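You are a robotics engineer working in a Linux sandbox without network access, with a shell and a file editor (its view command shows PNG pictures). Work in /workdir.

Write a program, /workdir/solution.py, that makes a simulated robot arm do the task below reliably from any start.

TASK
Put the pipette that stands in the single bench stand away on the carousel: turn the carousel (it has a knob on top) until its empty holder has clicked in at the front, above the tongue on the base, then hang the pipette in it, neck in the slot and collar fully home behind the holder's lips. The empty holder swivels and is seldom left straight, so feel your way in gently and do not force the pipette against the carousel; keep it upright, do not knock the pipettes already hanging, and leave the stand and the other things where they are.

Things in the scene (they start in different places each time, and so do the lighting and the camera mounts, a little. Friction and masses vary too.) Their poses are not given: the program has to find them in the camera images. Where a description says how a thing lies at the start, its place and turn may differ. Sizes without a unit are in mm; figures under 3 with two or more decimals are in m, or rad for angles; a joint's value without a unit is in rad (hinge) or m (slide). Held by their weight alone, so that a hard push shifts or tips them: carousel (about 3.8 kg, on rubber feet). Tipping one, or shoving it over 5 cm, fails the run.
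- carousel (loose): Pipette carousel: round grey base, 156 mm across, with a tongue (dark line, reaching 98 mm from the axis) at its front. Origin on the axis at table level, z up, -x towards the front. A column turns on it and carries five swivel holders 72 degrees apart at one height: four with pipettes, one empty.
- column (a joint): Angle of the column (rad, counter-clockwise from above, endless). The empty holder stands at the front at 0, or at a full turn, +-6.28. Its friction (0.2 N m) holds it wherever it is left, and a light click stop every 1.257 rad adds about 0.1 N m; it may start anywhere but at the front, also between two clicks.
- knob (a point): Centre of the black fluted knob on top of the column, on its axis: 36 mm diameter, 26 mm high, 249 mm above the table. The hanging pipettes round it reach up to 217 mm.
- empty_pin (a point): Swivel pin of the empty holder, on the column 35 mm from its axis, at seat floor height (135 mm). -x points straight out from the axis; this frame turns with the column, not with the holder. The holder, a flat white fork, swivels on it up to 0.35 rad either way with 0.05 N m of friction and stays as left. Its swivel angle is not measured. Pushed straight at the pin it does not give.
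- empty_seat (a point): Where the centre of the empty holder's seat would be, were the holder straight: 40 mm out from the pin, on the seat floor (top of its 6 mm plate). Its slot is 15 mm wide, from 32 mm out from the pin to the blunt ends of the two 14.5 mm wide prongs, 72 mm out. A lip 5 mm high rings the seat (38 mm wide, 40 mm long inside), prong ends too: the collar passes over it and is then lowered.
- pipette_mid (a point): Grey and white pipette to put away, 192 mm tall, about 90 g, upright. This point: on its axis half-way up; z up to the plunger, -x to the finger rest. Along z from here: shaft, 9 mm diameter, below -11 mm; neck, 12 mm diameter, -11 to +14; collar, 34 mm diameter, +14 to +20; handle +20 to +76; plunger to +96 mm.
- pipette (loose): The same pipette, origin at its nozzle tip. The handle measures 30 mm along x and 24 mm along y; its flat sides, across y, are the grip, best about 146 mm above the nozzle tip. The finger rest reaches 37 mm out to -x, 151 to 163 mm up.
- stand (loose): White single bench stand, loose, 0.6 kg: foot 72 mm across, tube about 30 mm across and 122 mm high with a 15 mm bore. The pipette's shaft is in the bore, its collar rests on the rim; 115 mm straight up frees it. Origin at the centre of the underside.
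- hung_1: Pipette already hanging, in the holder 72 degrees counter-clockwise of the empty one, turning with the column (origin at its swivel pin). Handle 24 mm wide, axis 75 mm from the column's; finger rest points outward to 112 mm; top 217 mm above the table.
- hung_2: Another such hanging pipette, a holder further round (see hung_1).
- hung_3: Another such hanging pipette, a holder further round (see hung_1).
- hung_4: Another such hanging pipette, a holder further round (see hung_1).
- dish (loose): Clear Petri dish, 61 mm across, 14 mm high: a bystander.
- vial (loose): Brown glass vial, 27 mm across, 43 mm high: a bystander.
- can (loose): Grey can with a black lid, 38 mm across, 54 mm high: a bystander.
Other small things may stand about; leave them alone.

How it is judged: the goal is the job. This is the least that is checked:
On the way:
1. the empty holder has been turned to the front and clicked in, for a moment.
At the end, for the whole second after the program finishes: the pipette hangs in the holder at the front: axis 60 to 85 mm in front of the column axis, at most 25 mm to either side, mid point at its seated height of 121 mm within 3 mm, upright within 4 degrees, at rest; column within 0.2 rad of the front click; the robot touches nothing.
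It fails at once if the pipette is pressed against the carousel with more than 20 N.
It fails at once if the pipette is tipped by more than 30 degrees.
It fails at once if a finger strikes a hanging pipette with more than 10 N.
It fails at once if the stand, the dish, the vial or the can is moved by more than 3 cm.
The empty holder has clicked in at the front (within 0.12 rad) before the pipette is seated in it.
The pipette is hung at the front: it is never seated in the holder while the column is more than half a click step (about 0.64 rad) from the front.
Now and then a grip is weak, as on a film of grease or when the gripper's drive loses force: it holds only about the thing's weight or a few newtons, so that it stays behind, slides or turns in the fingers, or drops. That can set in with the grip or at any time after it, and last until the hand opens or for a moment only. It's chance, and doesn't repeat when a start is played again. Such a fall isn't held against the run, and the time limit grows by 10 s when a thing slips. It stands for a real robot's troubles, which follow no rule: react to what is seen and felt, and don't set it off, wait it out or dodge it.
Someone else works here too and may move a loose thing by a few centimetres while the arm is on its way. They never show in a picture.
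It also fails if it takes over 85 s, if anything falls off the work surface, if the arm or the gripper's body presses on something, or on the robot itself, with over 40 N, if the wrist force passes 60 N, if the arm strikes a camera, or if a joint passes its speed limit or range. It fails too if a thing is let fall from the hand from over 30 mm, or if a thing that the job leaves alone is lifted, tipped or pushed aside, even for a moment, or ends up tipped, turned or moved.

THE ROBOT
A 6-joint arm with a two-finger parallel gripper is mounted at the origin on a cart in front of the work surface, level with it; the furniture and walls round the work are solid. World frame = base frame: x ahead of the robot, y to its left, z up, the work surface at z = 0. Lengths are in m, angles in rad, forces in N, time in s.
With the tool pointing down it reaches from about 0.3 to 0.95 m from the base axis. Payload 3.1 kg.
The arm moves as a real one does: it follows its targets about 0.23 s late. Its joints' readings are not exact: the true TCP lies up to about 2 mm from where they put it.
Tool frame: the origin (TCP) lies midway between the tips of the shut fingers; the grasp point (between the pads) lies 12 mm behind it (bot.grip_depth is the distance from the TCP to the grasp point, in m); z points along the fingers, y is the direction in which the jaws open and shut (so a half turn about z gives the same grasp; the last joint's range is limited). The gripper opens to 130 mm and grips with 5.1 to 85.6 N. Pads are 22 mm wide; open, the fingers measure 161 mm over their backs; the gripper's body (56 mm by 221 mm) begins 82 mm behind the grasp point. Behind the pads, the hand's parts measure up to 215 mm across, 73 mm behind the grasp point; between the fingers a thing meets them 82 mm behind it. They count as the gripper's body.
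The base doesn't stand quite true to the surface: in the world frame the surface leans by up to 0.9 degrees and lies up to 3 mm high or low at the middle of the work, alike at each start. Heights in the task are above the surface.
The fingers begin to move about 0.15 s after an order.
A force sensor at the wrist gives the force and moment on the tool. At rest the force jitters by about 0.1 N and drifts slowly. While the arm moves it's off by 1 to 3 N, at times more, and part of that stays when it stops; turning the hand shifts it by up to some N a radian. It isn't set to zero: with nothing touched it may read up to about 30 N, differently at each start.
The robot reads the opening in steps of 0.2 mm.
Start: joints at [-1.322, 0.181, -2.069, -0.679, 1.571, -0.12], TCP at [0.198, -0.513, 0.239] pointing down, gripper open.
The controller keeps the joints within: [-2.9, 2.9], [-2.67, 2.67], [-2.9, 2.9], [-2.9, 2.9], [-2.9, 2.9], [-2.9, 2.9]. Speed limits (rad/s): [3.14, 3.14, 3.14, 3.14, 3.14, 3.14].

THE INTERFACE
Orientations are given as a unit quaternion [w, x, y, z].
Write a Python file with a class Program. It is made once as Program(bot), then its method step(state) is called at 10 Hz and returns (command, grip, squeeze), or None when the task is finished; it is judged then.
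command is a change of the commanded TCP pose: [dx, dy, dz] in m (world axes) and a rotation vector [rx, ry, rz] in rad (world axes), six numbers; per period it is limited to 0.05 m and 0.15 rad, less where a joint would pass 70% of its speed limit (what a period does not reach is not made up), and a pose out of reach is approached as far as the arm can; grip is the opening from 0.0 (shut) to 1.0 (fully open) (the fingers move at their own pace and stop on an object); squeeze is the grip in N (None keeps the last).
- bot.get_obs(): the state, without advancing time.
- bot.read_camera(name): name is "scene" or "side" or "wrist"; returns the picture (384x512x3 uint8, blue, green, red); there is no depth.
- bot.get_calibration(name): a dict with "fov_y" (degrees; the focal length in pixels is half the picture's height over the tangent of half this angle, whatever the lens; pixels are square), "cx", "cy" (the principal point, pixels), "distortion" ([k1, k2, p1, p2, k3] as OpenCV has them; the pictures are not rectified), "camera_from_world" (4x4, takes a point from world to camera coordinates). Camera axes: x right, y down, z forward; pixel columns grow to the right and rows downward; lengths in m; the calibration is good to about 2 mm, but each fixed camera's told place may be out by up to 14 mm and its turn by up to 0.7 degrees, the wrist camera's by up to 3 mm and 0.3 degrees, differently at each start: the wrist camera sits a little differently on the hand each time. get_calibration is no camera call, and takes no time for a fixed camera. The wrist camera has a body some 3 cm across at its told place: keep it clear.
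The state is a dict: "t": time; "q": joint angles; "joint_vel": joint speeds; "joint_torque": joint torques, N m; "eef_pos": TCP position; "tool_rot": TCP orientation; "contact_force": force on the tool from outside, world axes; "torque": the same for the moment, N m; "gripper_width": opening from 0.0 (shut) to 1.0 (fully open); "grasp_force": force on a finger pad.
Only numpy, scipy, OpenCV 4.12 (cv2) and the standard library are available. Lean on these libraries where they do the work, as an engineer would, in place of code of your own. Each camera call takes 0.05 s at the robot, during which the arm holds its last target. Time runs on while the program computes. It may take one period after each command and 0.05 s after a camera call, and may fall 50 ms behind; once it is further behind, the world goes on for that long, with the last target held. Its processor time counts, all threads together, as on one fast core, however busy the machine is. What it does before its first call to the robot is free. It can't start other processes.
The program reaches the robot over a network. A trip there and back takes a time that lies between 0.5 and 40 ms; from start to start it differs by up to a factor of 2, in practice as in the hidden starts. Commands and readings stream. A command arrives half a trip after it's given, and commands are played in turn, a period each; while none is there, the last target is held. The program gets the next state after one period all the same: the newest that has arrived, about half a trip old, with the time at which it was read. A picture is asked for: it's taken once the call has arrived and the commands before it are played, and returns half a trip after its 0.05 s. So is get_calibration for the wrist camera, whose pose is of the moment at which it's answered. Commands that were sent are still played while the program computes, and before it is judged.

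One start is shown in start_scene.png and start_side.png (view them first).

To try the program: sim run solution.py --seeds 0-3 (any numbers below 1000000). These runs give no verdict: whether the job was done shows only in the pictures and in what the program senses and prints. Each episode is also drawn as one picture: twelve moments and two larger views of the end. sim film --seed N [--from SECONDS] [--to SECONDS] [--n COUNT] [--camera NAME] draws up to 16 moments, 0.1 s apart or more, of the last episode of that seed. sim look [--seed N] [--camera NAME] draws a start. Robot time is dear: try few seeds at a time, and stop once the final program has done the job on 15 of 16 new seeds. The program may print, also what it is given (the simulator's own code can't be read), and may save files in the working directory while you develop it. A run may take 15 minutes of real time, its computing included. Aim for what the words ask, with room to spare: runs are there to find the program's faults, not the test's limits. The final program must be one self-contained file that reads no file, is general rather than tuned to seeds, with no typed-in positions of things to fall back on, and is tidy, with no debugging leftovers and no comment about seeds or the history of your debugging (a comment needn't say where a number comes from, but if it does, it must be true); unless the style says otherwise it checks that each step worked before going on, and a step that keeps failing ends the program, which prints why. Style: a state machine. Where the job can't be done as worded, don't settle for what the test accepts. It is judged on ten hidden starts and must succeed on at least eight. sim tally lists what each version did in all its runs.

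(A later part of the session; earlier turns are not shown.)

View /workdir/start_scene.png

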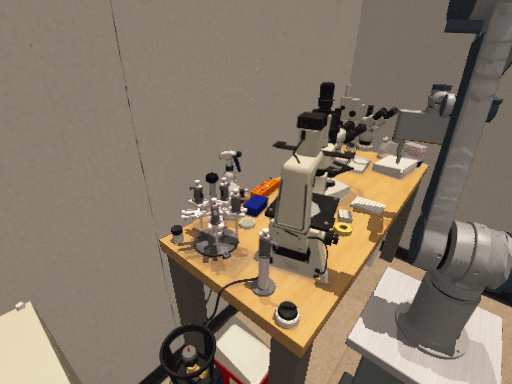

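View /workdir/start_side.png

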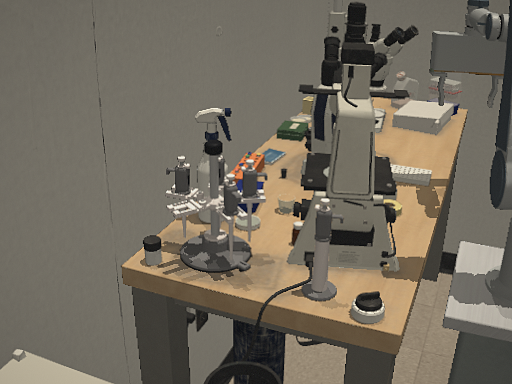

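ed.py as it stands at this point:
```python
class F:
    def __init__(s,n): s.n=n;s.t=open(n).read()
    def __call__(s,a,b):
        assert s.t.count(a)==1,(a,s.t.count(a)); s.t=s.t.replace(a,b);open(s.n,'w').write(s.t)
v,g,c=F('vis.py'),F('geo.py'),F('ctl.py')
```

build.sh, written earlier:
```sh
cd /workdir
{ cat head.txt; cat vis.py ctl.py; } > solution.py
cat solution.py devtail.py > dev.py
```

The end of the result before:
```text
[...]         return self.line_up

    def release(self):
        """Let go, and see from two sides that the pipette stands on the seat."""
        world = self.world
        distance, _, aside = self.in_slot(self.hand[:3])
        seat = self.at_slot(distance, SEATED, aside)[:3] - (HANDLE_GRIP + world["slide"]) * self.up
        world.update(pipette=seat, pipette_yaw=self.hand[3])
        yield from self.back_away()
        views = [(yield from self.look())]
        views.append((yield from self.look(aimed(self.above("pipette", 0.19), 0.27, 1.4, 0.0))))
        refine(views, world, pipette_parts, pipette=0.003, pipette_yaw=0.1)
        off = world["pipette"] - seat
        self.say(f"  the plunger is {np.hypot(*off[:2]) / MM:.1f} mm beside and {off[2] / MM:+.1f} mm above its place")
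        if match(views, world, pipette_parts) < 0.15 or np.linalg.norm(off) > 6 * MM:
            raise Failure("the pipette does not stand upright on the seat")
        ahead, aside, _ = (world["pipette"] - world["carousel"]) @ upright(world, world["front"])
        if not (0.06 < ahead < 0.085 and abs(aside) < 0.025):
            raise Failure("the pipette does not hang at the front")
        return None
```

```bash
cd /workdir && cat > t.py <<'EOF'
from ed import *
v('''TONGUE_FEET = Outline(NEUTRAL, 5, 4, arc(7, 6, -2.6, -0.3, (91, -8)), line((98, -6), (98, 6), 4), arc(7, 6, 0.3, 2.6, (91, 8)))''',
'''TONGUE_FEET = Outline(NEUTRAL, 5, 4, arc(7, 6, -2.6, -0.3, (91, -8)), line((98, -6), (98, 6), 4),
                      arc(7, 6, 0.3, 2.6, (91, 8)))''')
v('''DARK, NEUTRAL, WHITE = range(3)  # picture channels: high inside an outline, low outside''',
'''# Picture channels, high inside an outline and low outside: darkness, grey or white against the wooden bench,
# and white against anything else.
DARK, NEUTRAL, WHITE = range(3)''')
v('''# Each of these lists (outline, rotation, origin) for a thing, given the estimates in `world`.

def upright(world, yaw):
    return rot_vec([*world["lean"], 0.0]) @ rot_z(yaw)

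''','''def upright(world, yaw):
    return rot_vec([*world["lean"], 0.0]) @ rot_z(yaw)


# Each of these lists (outline, rotation, origin) for a thing, given the estimates in `world`.
''')
v('''        return np.r_[0.4 * np.sign''','''        # A Cauchy loss on the edges alone, so that stray edges count for little while the spreads keep their weight.
        return np.r_[0.4 * np.sign''')
c('''        def parts(world):
            rot, nozzle = upright(world, 0.0), world["stand"] + IN_STAND * self.up
            return stand_parts(world) + [(TUBE, rot, world["stand"]), (COLLAR, rot, nozzle), (CAP, rot, nozzle)]
''','''        def foot_and_cap(world):
            return stand_parts(world) + [(CAP, upright(world, 0.0), world["stand"] + IN_STAND * self.up)]

        def parts(world):
            rot, nozzle = upright(world, 0.0), world["stand"] + IN_STAND * self.up
            return foot_and_cap(world) + [(TUBE, rot, world["stand"]), (COLLAR, rot, nozzle)]
''')
c('lambda w: parts(w)[::3]','foot_and_cap')
c('''        self.world = dict(eye_turn''','''        # All estimates. "carousel", "stand" and "pipette" (origins) join them once found; "front" and "column" are
        # the headings of the tongue and of the empty holder's pin.
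        self.world = dict(eye_turn''')
c('''            self.say(f"  the pipette has slid {trial['slide'] / MM:.1f} mm and turned {trial['pitch']:.2f} rad in the fingers")''',
'''            self.say(f"  the pipette has slid {trial['slide'] / MM:.1f} mm and turned {trial['pitch']:.2f} rad in the grip")''')
EOF
python3 t.py && sh build.sh && awk 'length>122{print FILENAME": "FNR": "length}' solution.py; sim run solution.py --seeds 100-103
```

```text
solution.py: 658: 124
solution.py: 750: 125
solution.py: 804: 125
seed 100: ran (61.55 s, 1.31 s of it while the program computed)
  peaks (forces smoothed over 0.04 s; joint_speed as a share of its limit): {'wrist_N': 20.27, 'joint_speed': 0.45}
  printed:
      0.0 s  cross_bench
      2.6 s  survey
     10.3 s  turn_column
     22.3 s  check_column
     25.2 s    the empty holder is +0.012 rad from the front
     25.2 s  inspect_pipette
     27.0 s  grasp_pipette
     30.1 s  lift_pipette
     31.2 s    the pipette has slid 13.4 mm and turned -0.00 rad in the grip
     31.2 s    the grip is weak: setting the pipette down
     33.0 s  inspect_pipette
     36.7 s  grasp_pipette
     39.9 s  lift_pipette
     43.2 s  carry
     45.0 s  line_up
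     47.2 s  enter_slot
     50.6 s    stopped 35.7 mm from the pin
     50.8 s  lower_pipette
     56.5 s    stopped -0.3 mm above the seat
     56.5 s  release
     60.1 s    the plunger is 1.2 mm beside and -0.5 mm above its place
     60.1 s  Done: the pipette hangs in the holder at the front.
seed 101: ran (52.91 s, 1.34 s of it while the program computed)
  peaks (forces smoothed over 0.04 s; joint_speed as a share of its limit): {'wrist_N': 25.23, 'joint_speed': 0.41}
  printed:
      0.0 s  cross_bench
      2.6 s  survey
     10.1 s  turn_column
     23.3 s  check_column
     26.9 s    the empty holder is +0.027 rad from the front
     26.9 s  inspect_pipette
     28.7 s  grasp_pipette
     31.7 s  lift_pipette
     34.9 s  carry
     36.7 s  line_up
     39.0 s  enter_slot
     42.3 s    stopped 36.6 mm from the pin
     42.4 s  lower_pipette
     47.9 s    stopped -0.4 mm above the seat
     47.9 s  release
     51.5 s    the plunger is 1.4 mm beside and -0.3 mm above its place
     51.5 s  Done: the pipette hangs in the holder at the front.
seed 102: ran (62.7 s, 1.97 s of it while the program computed)
  peaks (forces smoothed over 0.04 s; joint_speed as a share of its limit): {'wrist_N': 25.03, 'joint_speed': 0.41}; upsets: ['carousel was moved 26 mm at 12.2 s']
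  printed:
      0.0 s  cross_bench
      2.6 s  survey
     10.3 s  turn_column
     12.7 s    the carousel has moved
     13.2 s  survey
     21.8 s  turn_column
     29.2 s  check_column
     32.0 s    the empty holder is -0.035 rad from the front
     32.0 s  inspect_pipette
     33.8 s  swing_pipette
     38.4 s  grasp_pipette
     41.5 s  lift_pipette
     44.7 s  carry
     46.3 s  line_up
     48.5 s  enter_slot
     51.9 s    stopped 35.5 mm from the pin
     52.0 s  lower_pipette
     57.7 s    stopped -0.4 mm above the seat
     57.7 s  release
     61.3 s    the plunger is 0.7 mm beside and -0.4 mm above its place
     61.3 s  Done: the pipette hangs in the holder at the front.
seed 103: ran (72.59 s, 2.12 s of it while the program computed)
  peaks (forces smoothed over 0.04 s; joint_speed as a share of its limit): {'wrist_N': 26.41, 'joint_speed': 0.42}; upsets: ['carousel was moved 18 mm at 12.5 s']
  printed:
      0.0 s  cross_bench
      2.6 s  survey
     10.2 s  turn_column
     13.1 s    the carousel has moved
     13.6 s  survey
     21.1 s  turn_column
     34.0 s  check_column
     37.7 s    the empty holder is +0.052 rad from the front
     37.7 s  turn_column
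     43.2 s  check_column
     46.4 s    the empty holder is -0.004 rad from the front
     46.4 s  inspect_pipette
     48.2 s  grasp_pipette
     51.2 s  lift_pipette
     54.4 s  carry
     56.0 s  line_up
     58.2 s  enter_slot
     61.6 s    stopped 35.7 mm from the pin
     61.8 s  lower_pipette
     67.5 s    stopped -0.3 mm above the seat
     67.5 s  release
     71.2 s    the plunger is 1.1 mm beside and -0.2 mm above its place
     71.2 s  Done: the pipette hangs in the holder at the front.
seed 100 drawn, picture: /workdir/pics/film_38_100.png
seed 101 drawn, picture: /workdir/pics/film_38_101.png
seed 102 drawn, picture: /workdir/pics/film_38_102.png
seed 103 drawn, picture: /workdir/pics/film_38_103.png
4 run
```

View /workdir/pics/film_38_103.png

View /workdir/pics/film_38_100.png

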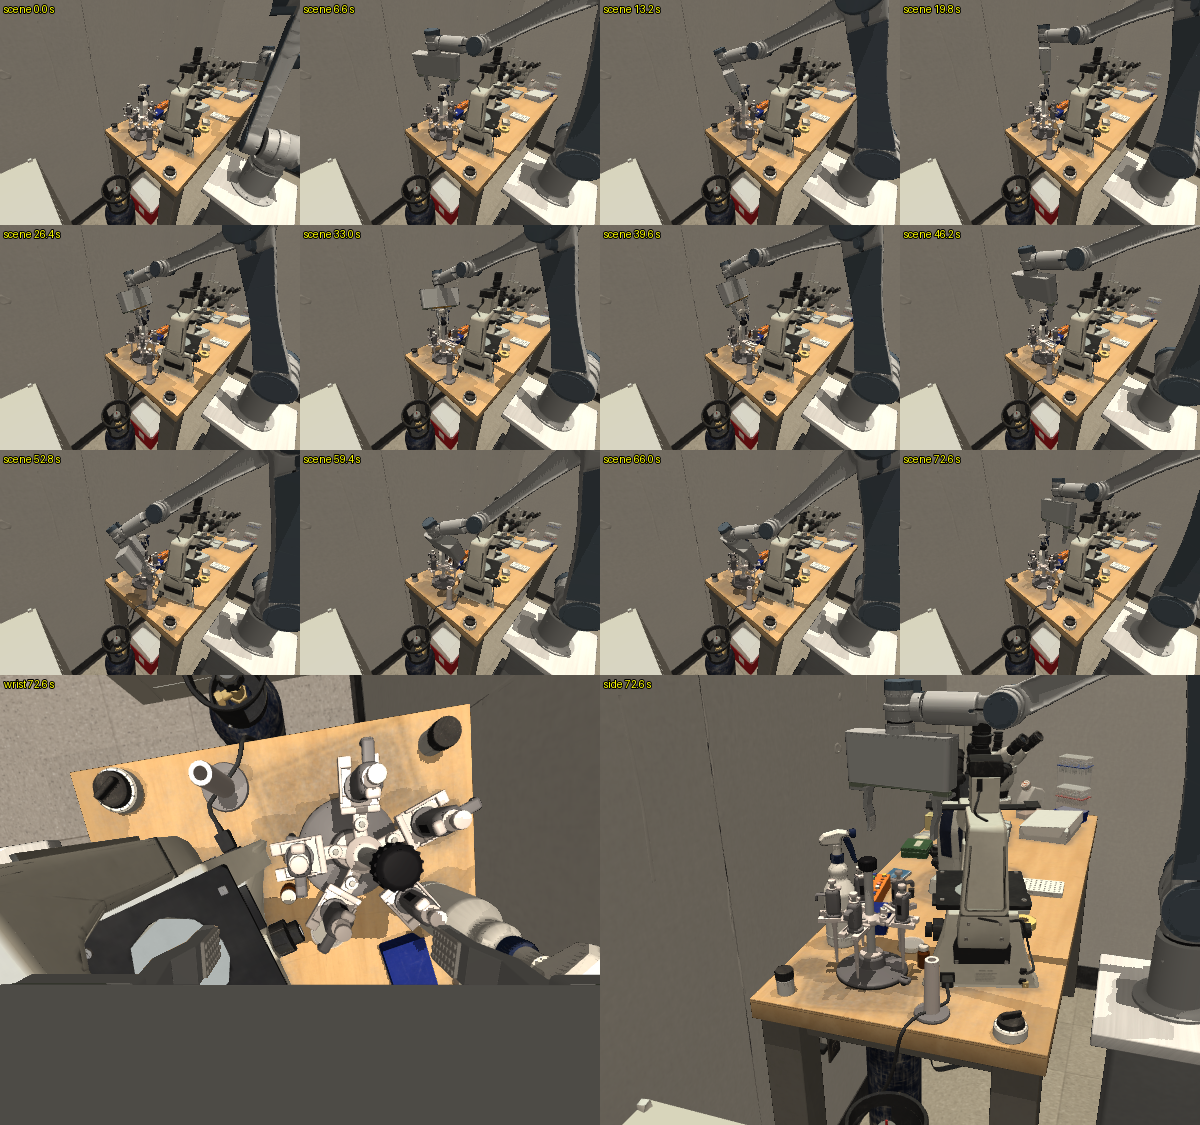

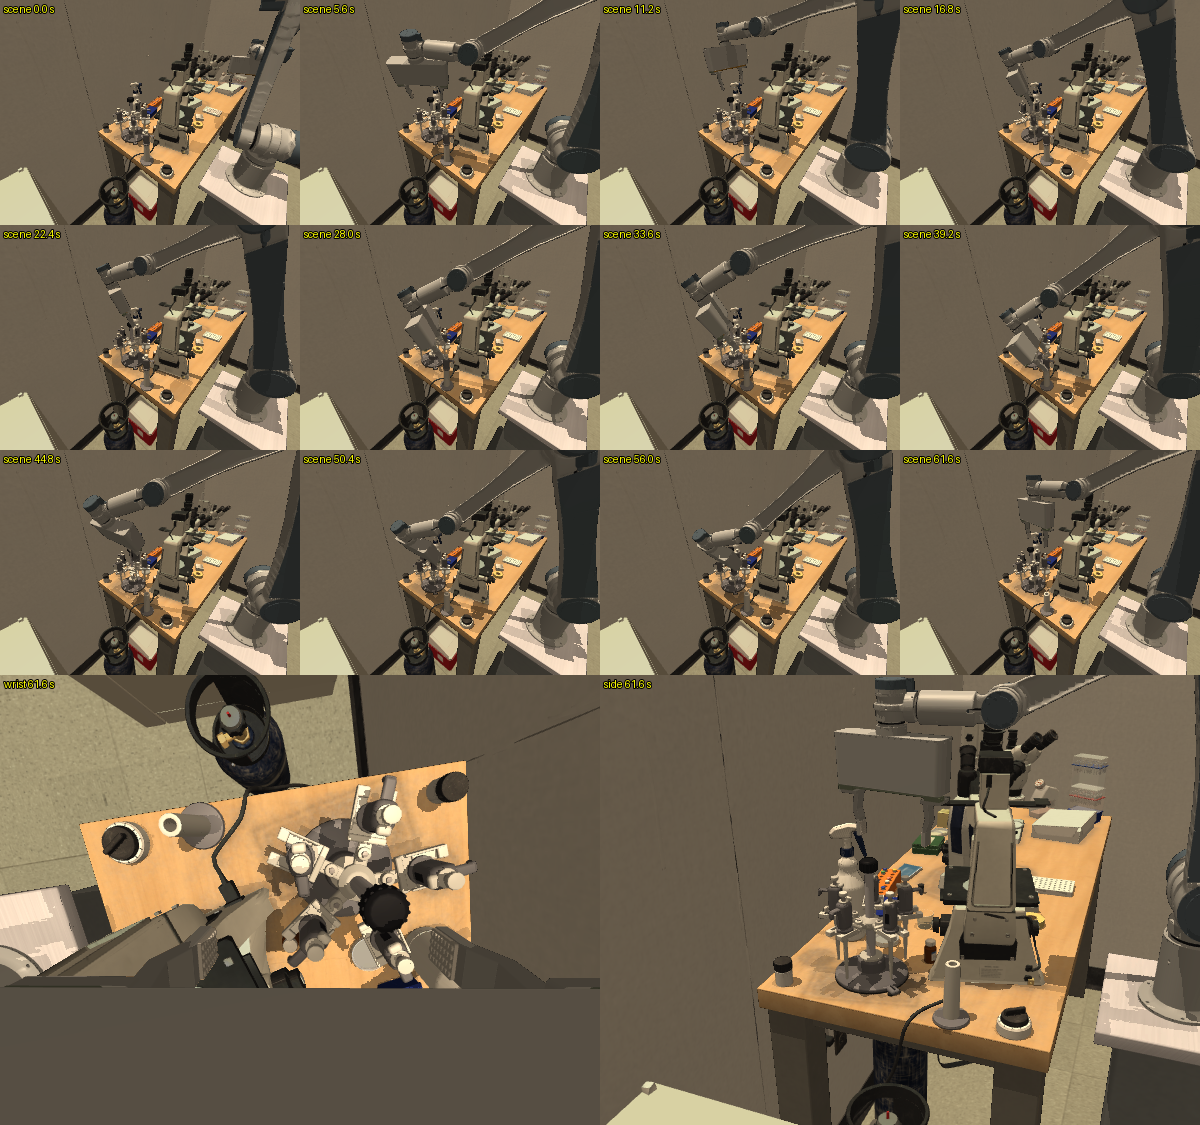

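```bash
cd /workdir && sim run solution.py --seeds 104-107 | grep -v -e 's  [a-z_]*$' -e printed | sed 's/peaks.*limit)//'
```

```text
seed 104: ran (47.06 s, 1.29 s of it while the program computed)
  : {'wrist_N': 23.75, 'joint_speed': 0.41}
     20.9 s    the empty holder is +0.040 rad from the front
     36.7 s    stopped 35.2 mm from the pin
     37.4 s    the pipette has slid 3.7 mm and turned -0.03 rad in the grip
     42.0 s    stopped -1.4 mm above the seat
     45.6 s    the plunger is 0.7 mm beside and -0.7 mm above its place
     45.6 s  Done: the pipette hangs in the holder at the front.
seed 105: ran (68.28 s, 1.9 s of it while the program computed)
  : {'wrist_N': 27.44, 'joint_speed': 0.41}; upsets: ['carousel was moved 29 mm at 39.3 s']
     22.1 s    the empty holder is +0.013 rad from the front
     37.6 s    stopped 36.9 mm from the pin
     42.5 s    the carousel has moved by 30 mm
     46.9 s    stopped 77.0 mm from the pin
     52.5 s    stopped 37.1 mm from the pin
     55.3 s    stopped +24.8 mm above the seat
     63.1 s    stopped +0.3 mm above the seat
     66.8 s    the plunger is 0.9 mm beside and -0.1 mm above its place
     66.8 s  Done: the pipette hangs in the holder at the front.
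seed 106: ran (51.56 s, 1.36 s of it while the program computed)
  : {'wrist_N': 19.97, 'joint_speed': 0.42}
     19.4 s    the empty holder is +0.030 rad from the front
     41.0 s    stopped 36.8 mm from the pin
     46.5 s    stopped -0.5 mm above the seat
     50.1 s    the plunger is 1.0 mm beside and -0.8 mm above its place
     50.1 s  Done: the pipette hangs in the holder at the front.
seed 107: ran (51.64 s, 1.29 s of it while the program computed)
  : {'wrist_N': 25.08, 'joint_speed': 0.41}
     20.9 s    the empty holder is +0.001 rad from the front
     41.0 s    stopped 36.6 mm from the pin
     46.6 s    stopped -1.0 mm above the seat
     50.2 s    the plunger is 1.5 mm beside and -0.5 mm above its place
     50.2 s  Done: the pipette hangs in the holder at the front.
seed 104 drawn, picture: /workdir/pics/film_42_104.png
seed 105 drawn, picture: /workdir/pics/film_42_105.png
seed 106 drawn, picture: /workdir/pics/film_42_106.png
seed 107 drawn, picture: /workdir/pics/film_42_107.png
4 run
```

View /workdir/pics/film_42_105.png

```bash
cd /workdir && sim run solution.py --seeds 108-111 | grep -v -e 's  [a-z_]*$' -e printed | sed 's/peaks.*limit)//'
```

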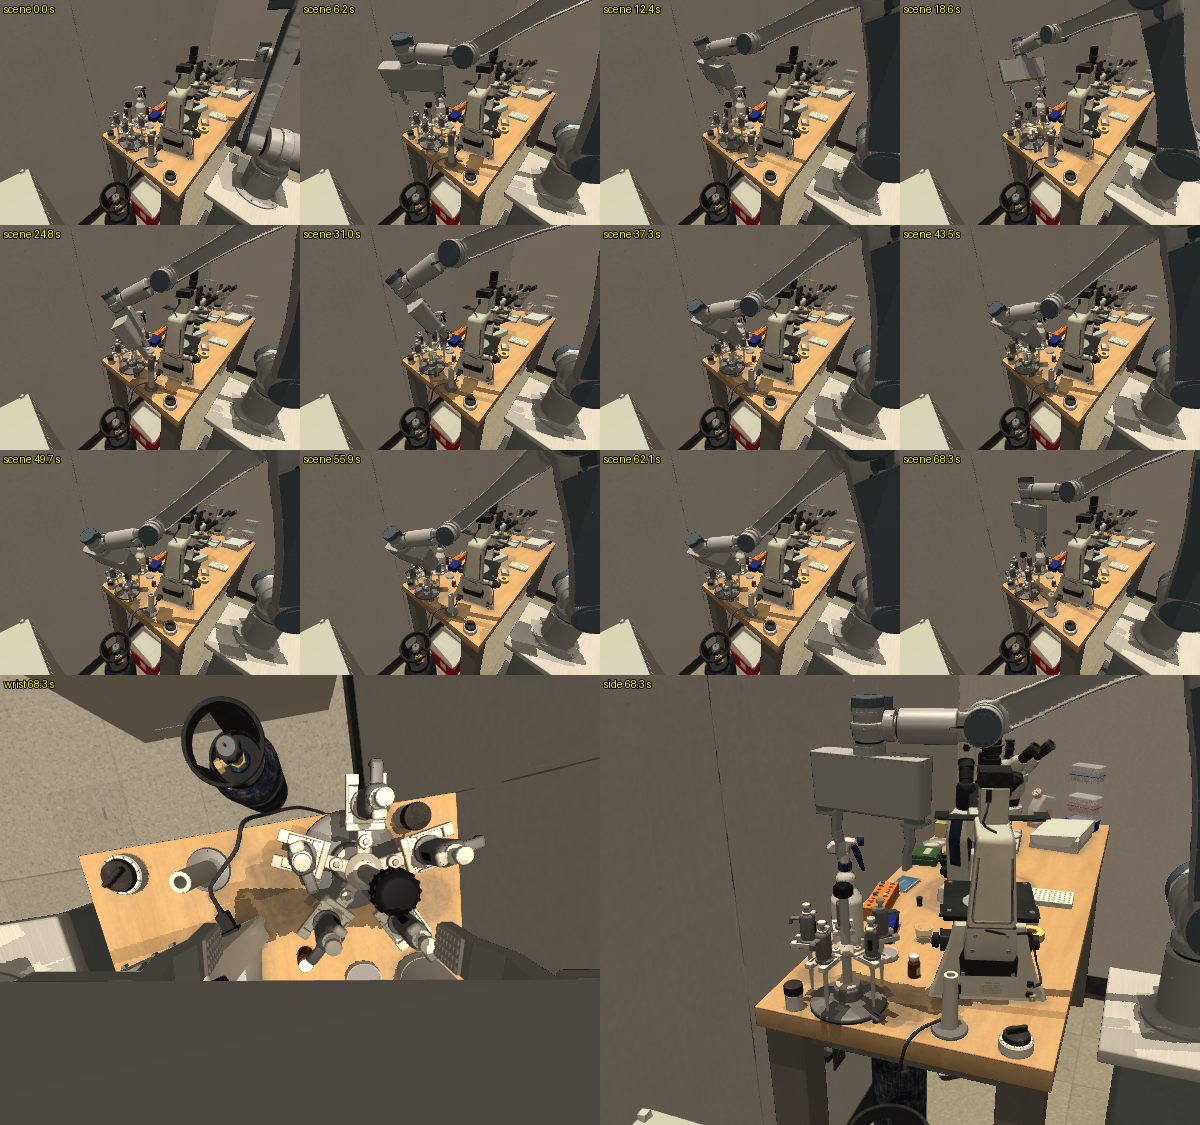

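```text
seed 108: ran (64.1 s, 1.9 s of it while the program computed)
  : {'wrist_N': 21.94, 'joint_speed': 0.42}; upsets: ['carousel was moved 27 mm at 12.6 s']
     13.1 s    the carousel has moved
     37.6 s    the empty holder is +0.002 rad from the front
     53.1 s    stopped 36.0 mm from the pin
     59.0 s    stopped -0.0 mm above the seat
     62.7 s    the plunger is 0.7 mm beside and -0.2 mm above its place
     62.7 s  Done: the pipette hangs in the holder at the front.
seed 109: ran (52.77 s, 1.37 s of it while the program computed)
  : {'wrist_N': 20.52, 'joint_speed': 0.41}
     21.5 s    the empty holder is +0.019 rad from the front
     42.1 s    stopped 35.8 mm from the pin
     47.6 s    stopped +0.4 mm above the seat
     51.3 s    the plunger is 1.4 mm beside and -0.3 mm above its place
     51.3 s  Done: the pipette hangs in the holder at the front.
seed 110: ran (46.99 s, 1.28 s of it while the program computed)
  : {'wrist_N': 23.3, 'joint_speed': 0.54}
     20.7 s    the empty holder is +0.041 rad from the front
     36.3 s    stopped 36.6 mm from the pin
     41.9 s    stopped -1.0 mm above the seat
     45.5 s    the plunger is 2.6 mm beside and +0.0 mm above its place
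     45.5 s  Done: the pipette hangs in the holder at the front.
seed 111: ran (46.38 s, 1.32 s of it while the program computed)
  : {'wrist_N': 21.13, 'joint_speed': 0.41}
     20.7 s    the empty holder is +0.019 rad from the front
     35.8 s    stopped 36.4 mm from the pin
     41.4 s    stopped -0.6 mm above the seat
     45.0 s    the plunger is 1.2 mm beside and -0.7 mm above its place
     45.0 s  Done: the pipette hangs in the holder at the front.
seed 108 drawn, picture: /workdir/pics/film_46_108.png
seed 109 drawn, picture: /workdir/pics/film_46_109.png
seed 110 drawn, picture: /workdir/pics/film_46_110.png
seed 111 drawn, picture: /workdir/pics/film_46_111.png
4 run
```

```bash
cd /workdir && sim run solution.py --seeds 112-115 | grep -v -e 's  [a-z_]*$' -e printed | sed 's/peaks.*limit)//'; sim tally | tail -15
```

```text
seed 112: ran (45.15 s, 1.32 s of it while the program computed)
  : {'wrist_N': 19.73, 'joint_speed': 0.41}
     19.3 s    the empty holder is -0.030 rad from the front
     34.6 s    stopped 36.8 mm from the pin
     40.1 s    stopped +0.0 mm above the seat
     43.7 s    the plunger is 1.1 mm beside and -0.6 mm above its place
     43.7 s  Done: the pipette hangs in the holder at the front.
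seed 113: ran (49.64 s, 1.33 s of it while the program computed)
  : {'wrist_N': 21.65, 'joint_speed': 0.42}
     22.9 s    the empty holder is -0.011 rad from the front
     39.0 s    stopped 36.7 mm from the pin
     44.6 s    stopped -0.2 mm above the seat
     48.2 s    the plunger is 1.5 mm beside and -0.3 mm above its place
     48.2 s  Done: the pipette hangs in the holder at the front.
seed 114: ran (57.76 s, 1.42 s of it while the program computed)
  : {'wrist_N': 20.86, 'joint_speed': 0.41}
     25.8 s    the empty holder is +0.017 rad from the front
     47.0 s    stopped 35.7 mm from the pin
     52.6 s    stopped -0.6 mm above the seat
     56.3 s    the plunger is 1.1 mm beside and +0.1 mm above its place
     56.3 s  Done: the pipette hangs in the holder at the front.
seed 115: ran (58.73 s, 1.39 s of it while the program computed)
  : {'wrist_N': 22.35, 'joint_speed': 0.41}
     27.0 s    the empty holder is -0.033 rad from the front
     48.0 s    stopped 36.8 mm from the pin
     53.6 s    stopped -0.6 mm above the seat
     57.3 s    the plunger is 1.6 mm beside and +0.2 mm above its place
     57.3 s  Done: the pipette hangs in the holder at the front.
seed 112 drawn, picture: /workdir/pics/film_50_112.png
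seed 113 drawn, picture: /workdir/pics/film_50_113.png
seed 114 drawn, picture: /workdir/pics/film_50_114.png
seed 115 drawn, picture: /workdir/pics/film_50_115.png
4 run
version 1, p0.py: 1 runs, on seeds 0; peak wrist force 0 N, highest fall 0 mm, largest shift of a thing to be left alone 0 mm
version 2, ex.py: 1 runs, on seeds 0; peak wrist force 2 N, highest fall 0 mm, largest shift of a thing to be left alone 0 mm
version 3, ex2.py: 1 runs, on seeds 1; peak wrist force 2 N, highest fall 0 mm, largest shift of a thing to be left alone 0 mm
version 4, ex3.py: 6 runs, on seeds 2-7; peak wrist force 3 N, highest fall 0 mm, largest shift of a thing to be left alone 0 mm
version 5, dev.py: 1 runs, on seeds 2; peak wrist force 3 N, highest fall 0 mm, largest shift of a thing to be left alone 0 mm
version 6, dev.py: 1 runs, on seeds 2; peak wrist force 12 N, highest fall 2 mm, largest shift of a thing to be left alone 0 mm
version 7, dev.py: 5 runs, on seeds 2-6; peak wrist force 13 N, highest fall 0 mm, largest shift of a thing to be left alone 1 mm
version 8, dev.py: 4 runs, on seeds 6-9; peak wrist force 12 N, highest fall 1 mm, largest shift of a thing to be left alone 0 mm
version 9, dev.py: 6 runs, on seeds 10-15; peak wrist force 15 N, highest fall 1 mm, largest shift of a thing to be left alone 1 mm
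version 10, dev.py: 6 runs, on seeds 10-15; peak wrist force 26 N, highest fall 0 mm, largest shift of a thing to be left alone 1 mm
version 11, inj.py: 2 runs, on seeds 7-8; peak wrist force 24 N, highest fall 99 mm, largest shift of a thing to be left alone 0 mm
version 12, solution.py as it stands: 16 runs, on seeds 100-115; peak wrist force 27 N, highest fall 1 mm, largest shift of a thing to be left alone 1 mm
```

```bash
cd /workdir && python3 -c "
import cv2,glob,numpy as np
ims=[]
for s in range(100,116):
    im=cv2.imread(sorted(glob.glob(f'pics/film_*_{s}.png'))[-1]); c=cv2.resize(im[840:1080,750:1070],(400,300),interpolation=cv2.INTER_CUBIC)
    cv2.putText(c,str(s),(5,20),0,0.7,(0,255,255),2); ims.append(c)
cv2.imwrite('m.png',np.vstack([np.hstack(ims[i:i+4]) for i in range(0,16,4)]))"; grep -n -i -e seed -e 'open(' -e pickle -e debug solution.py; python3 -m pyflakes solution.py 2>&1 | head
```

View /workdir/m.png

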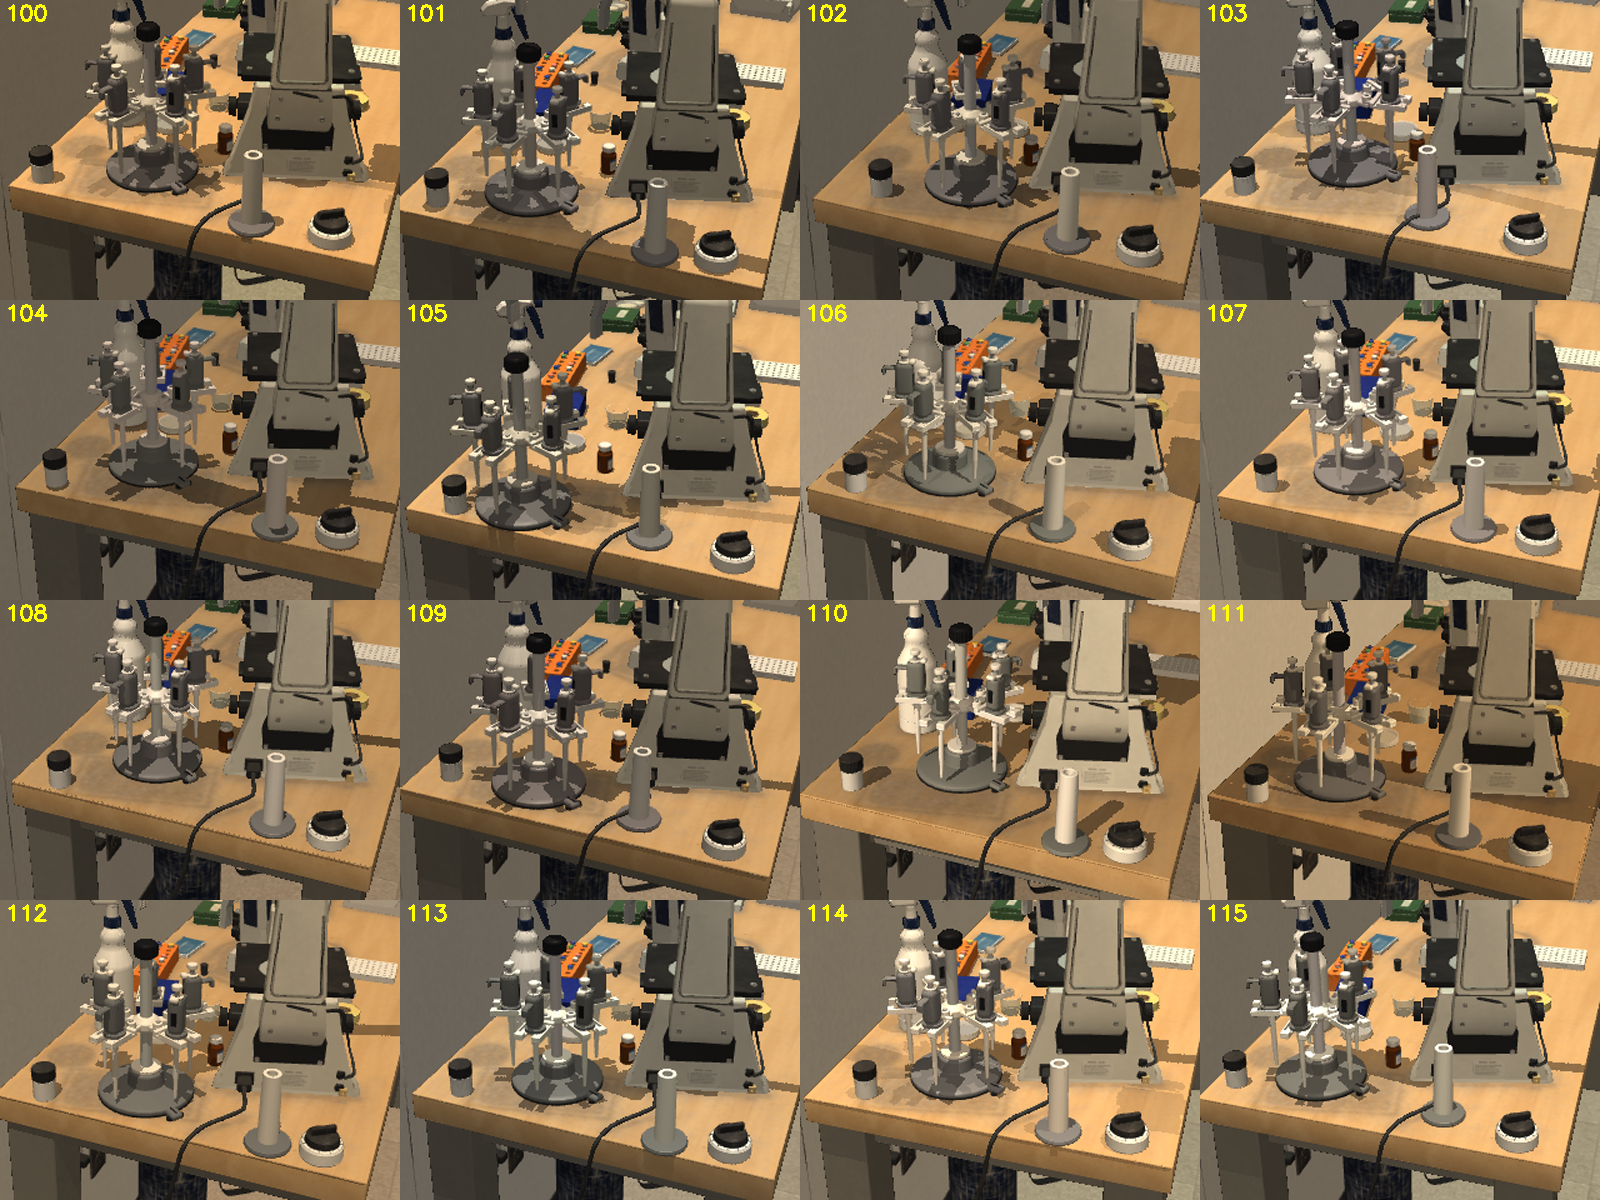

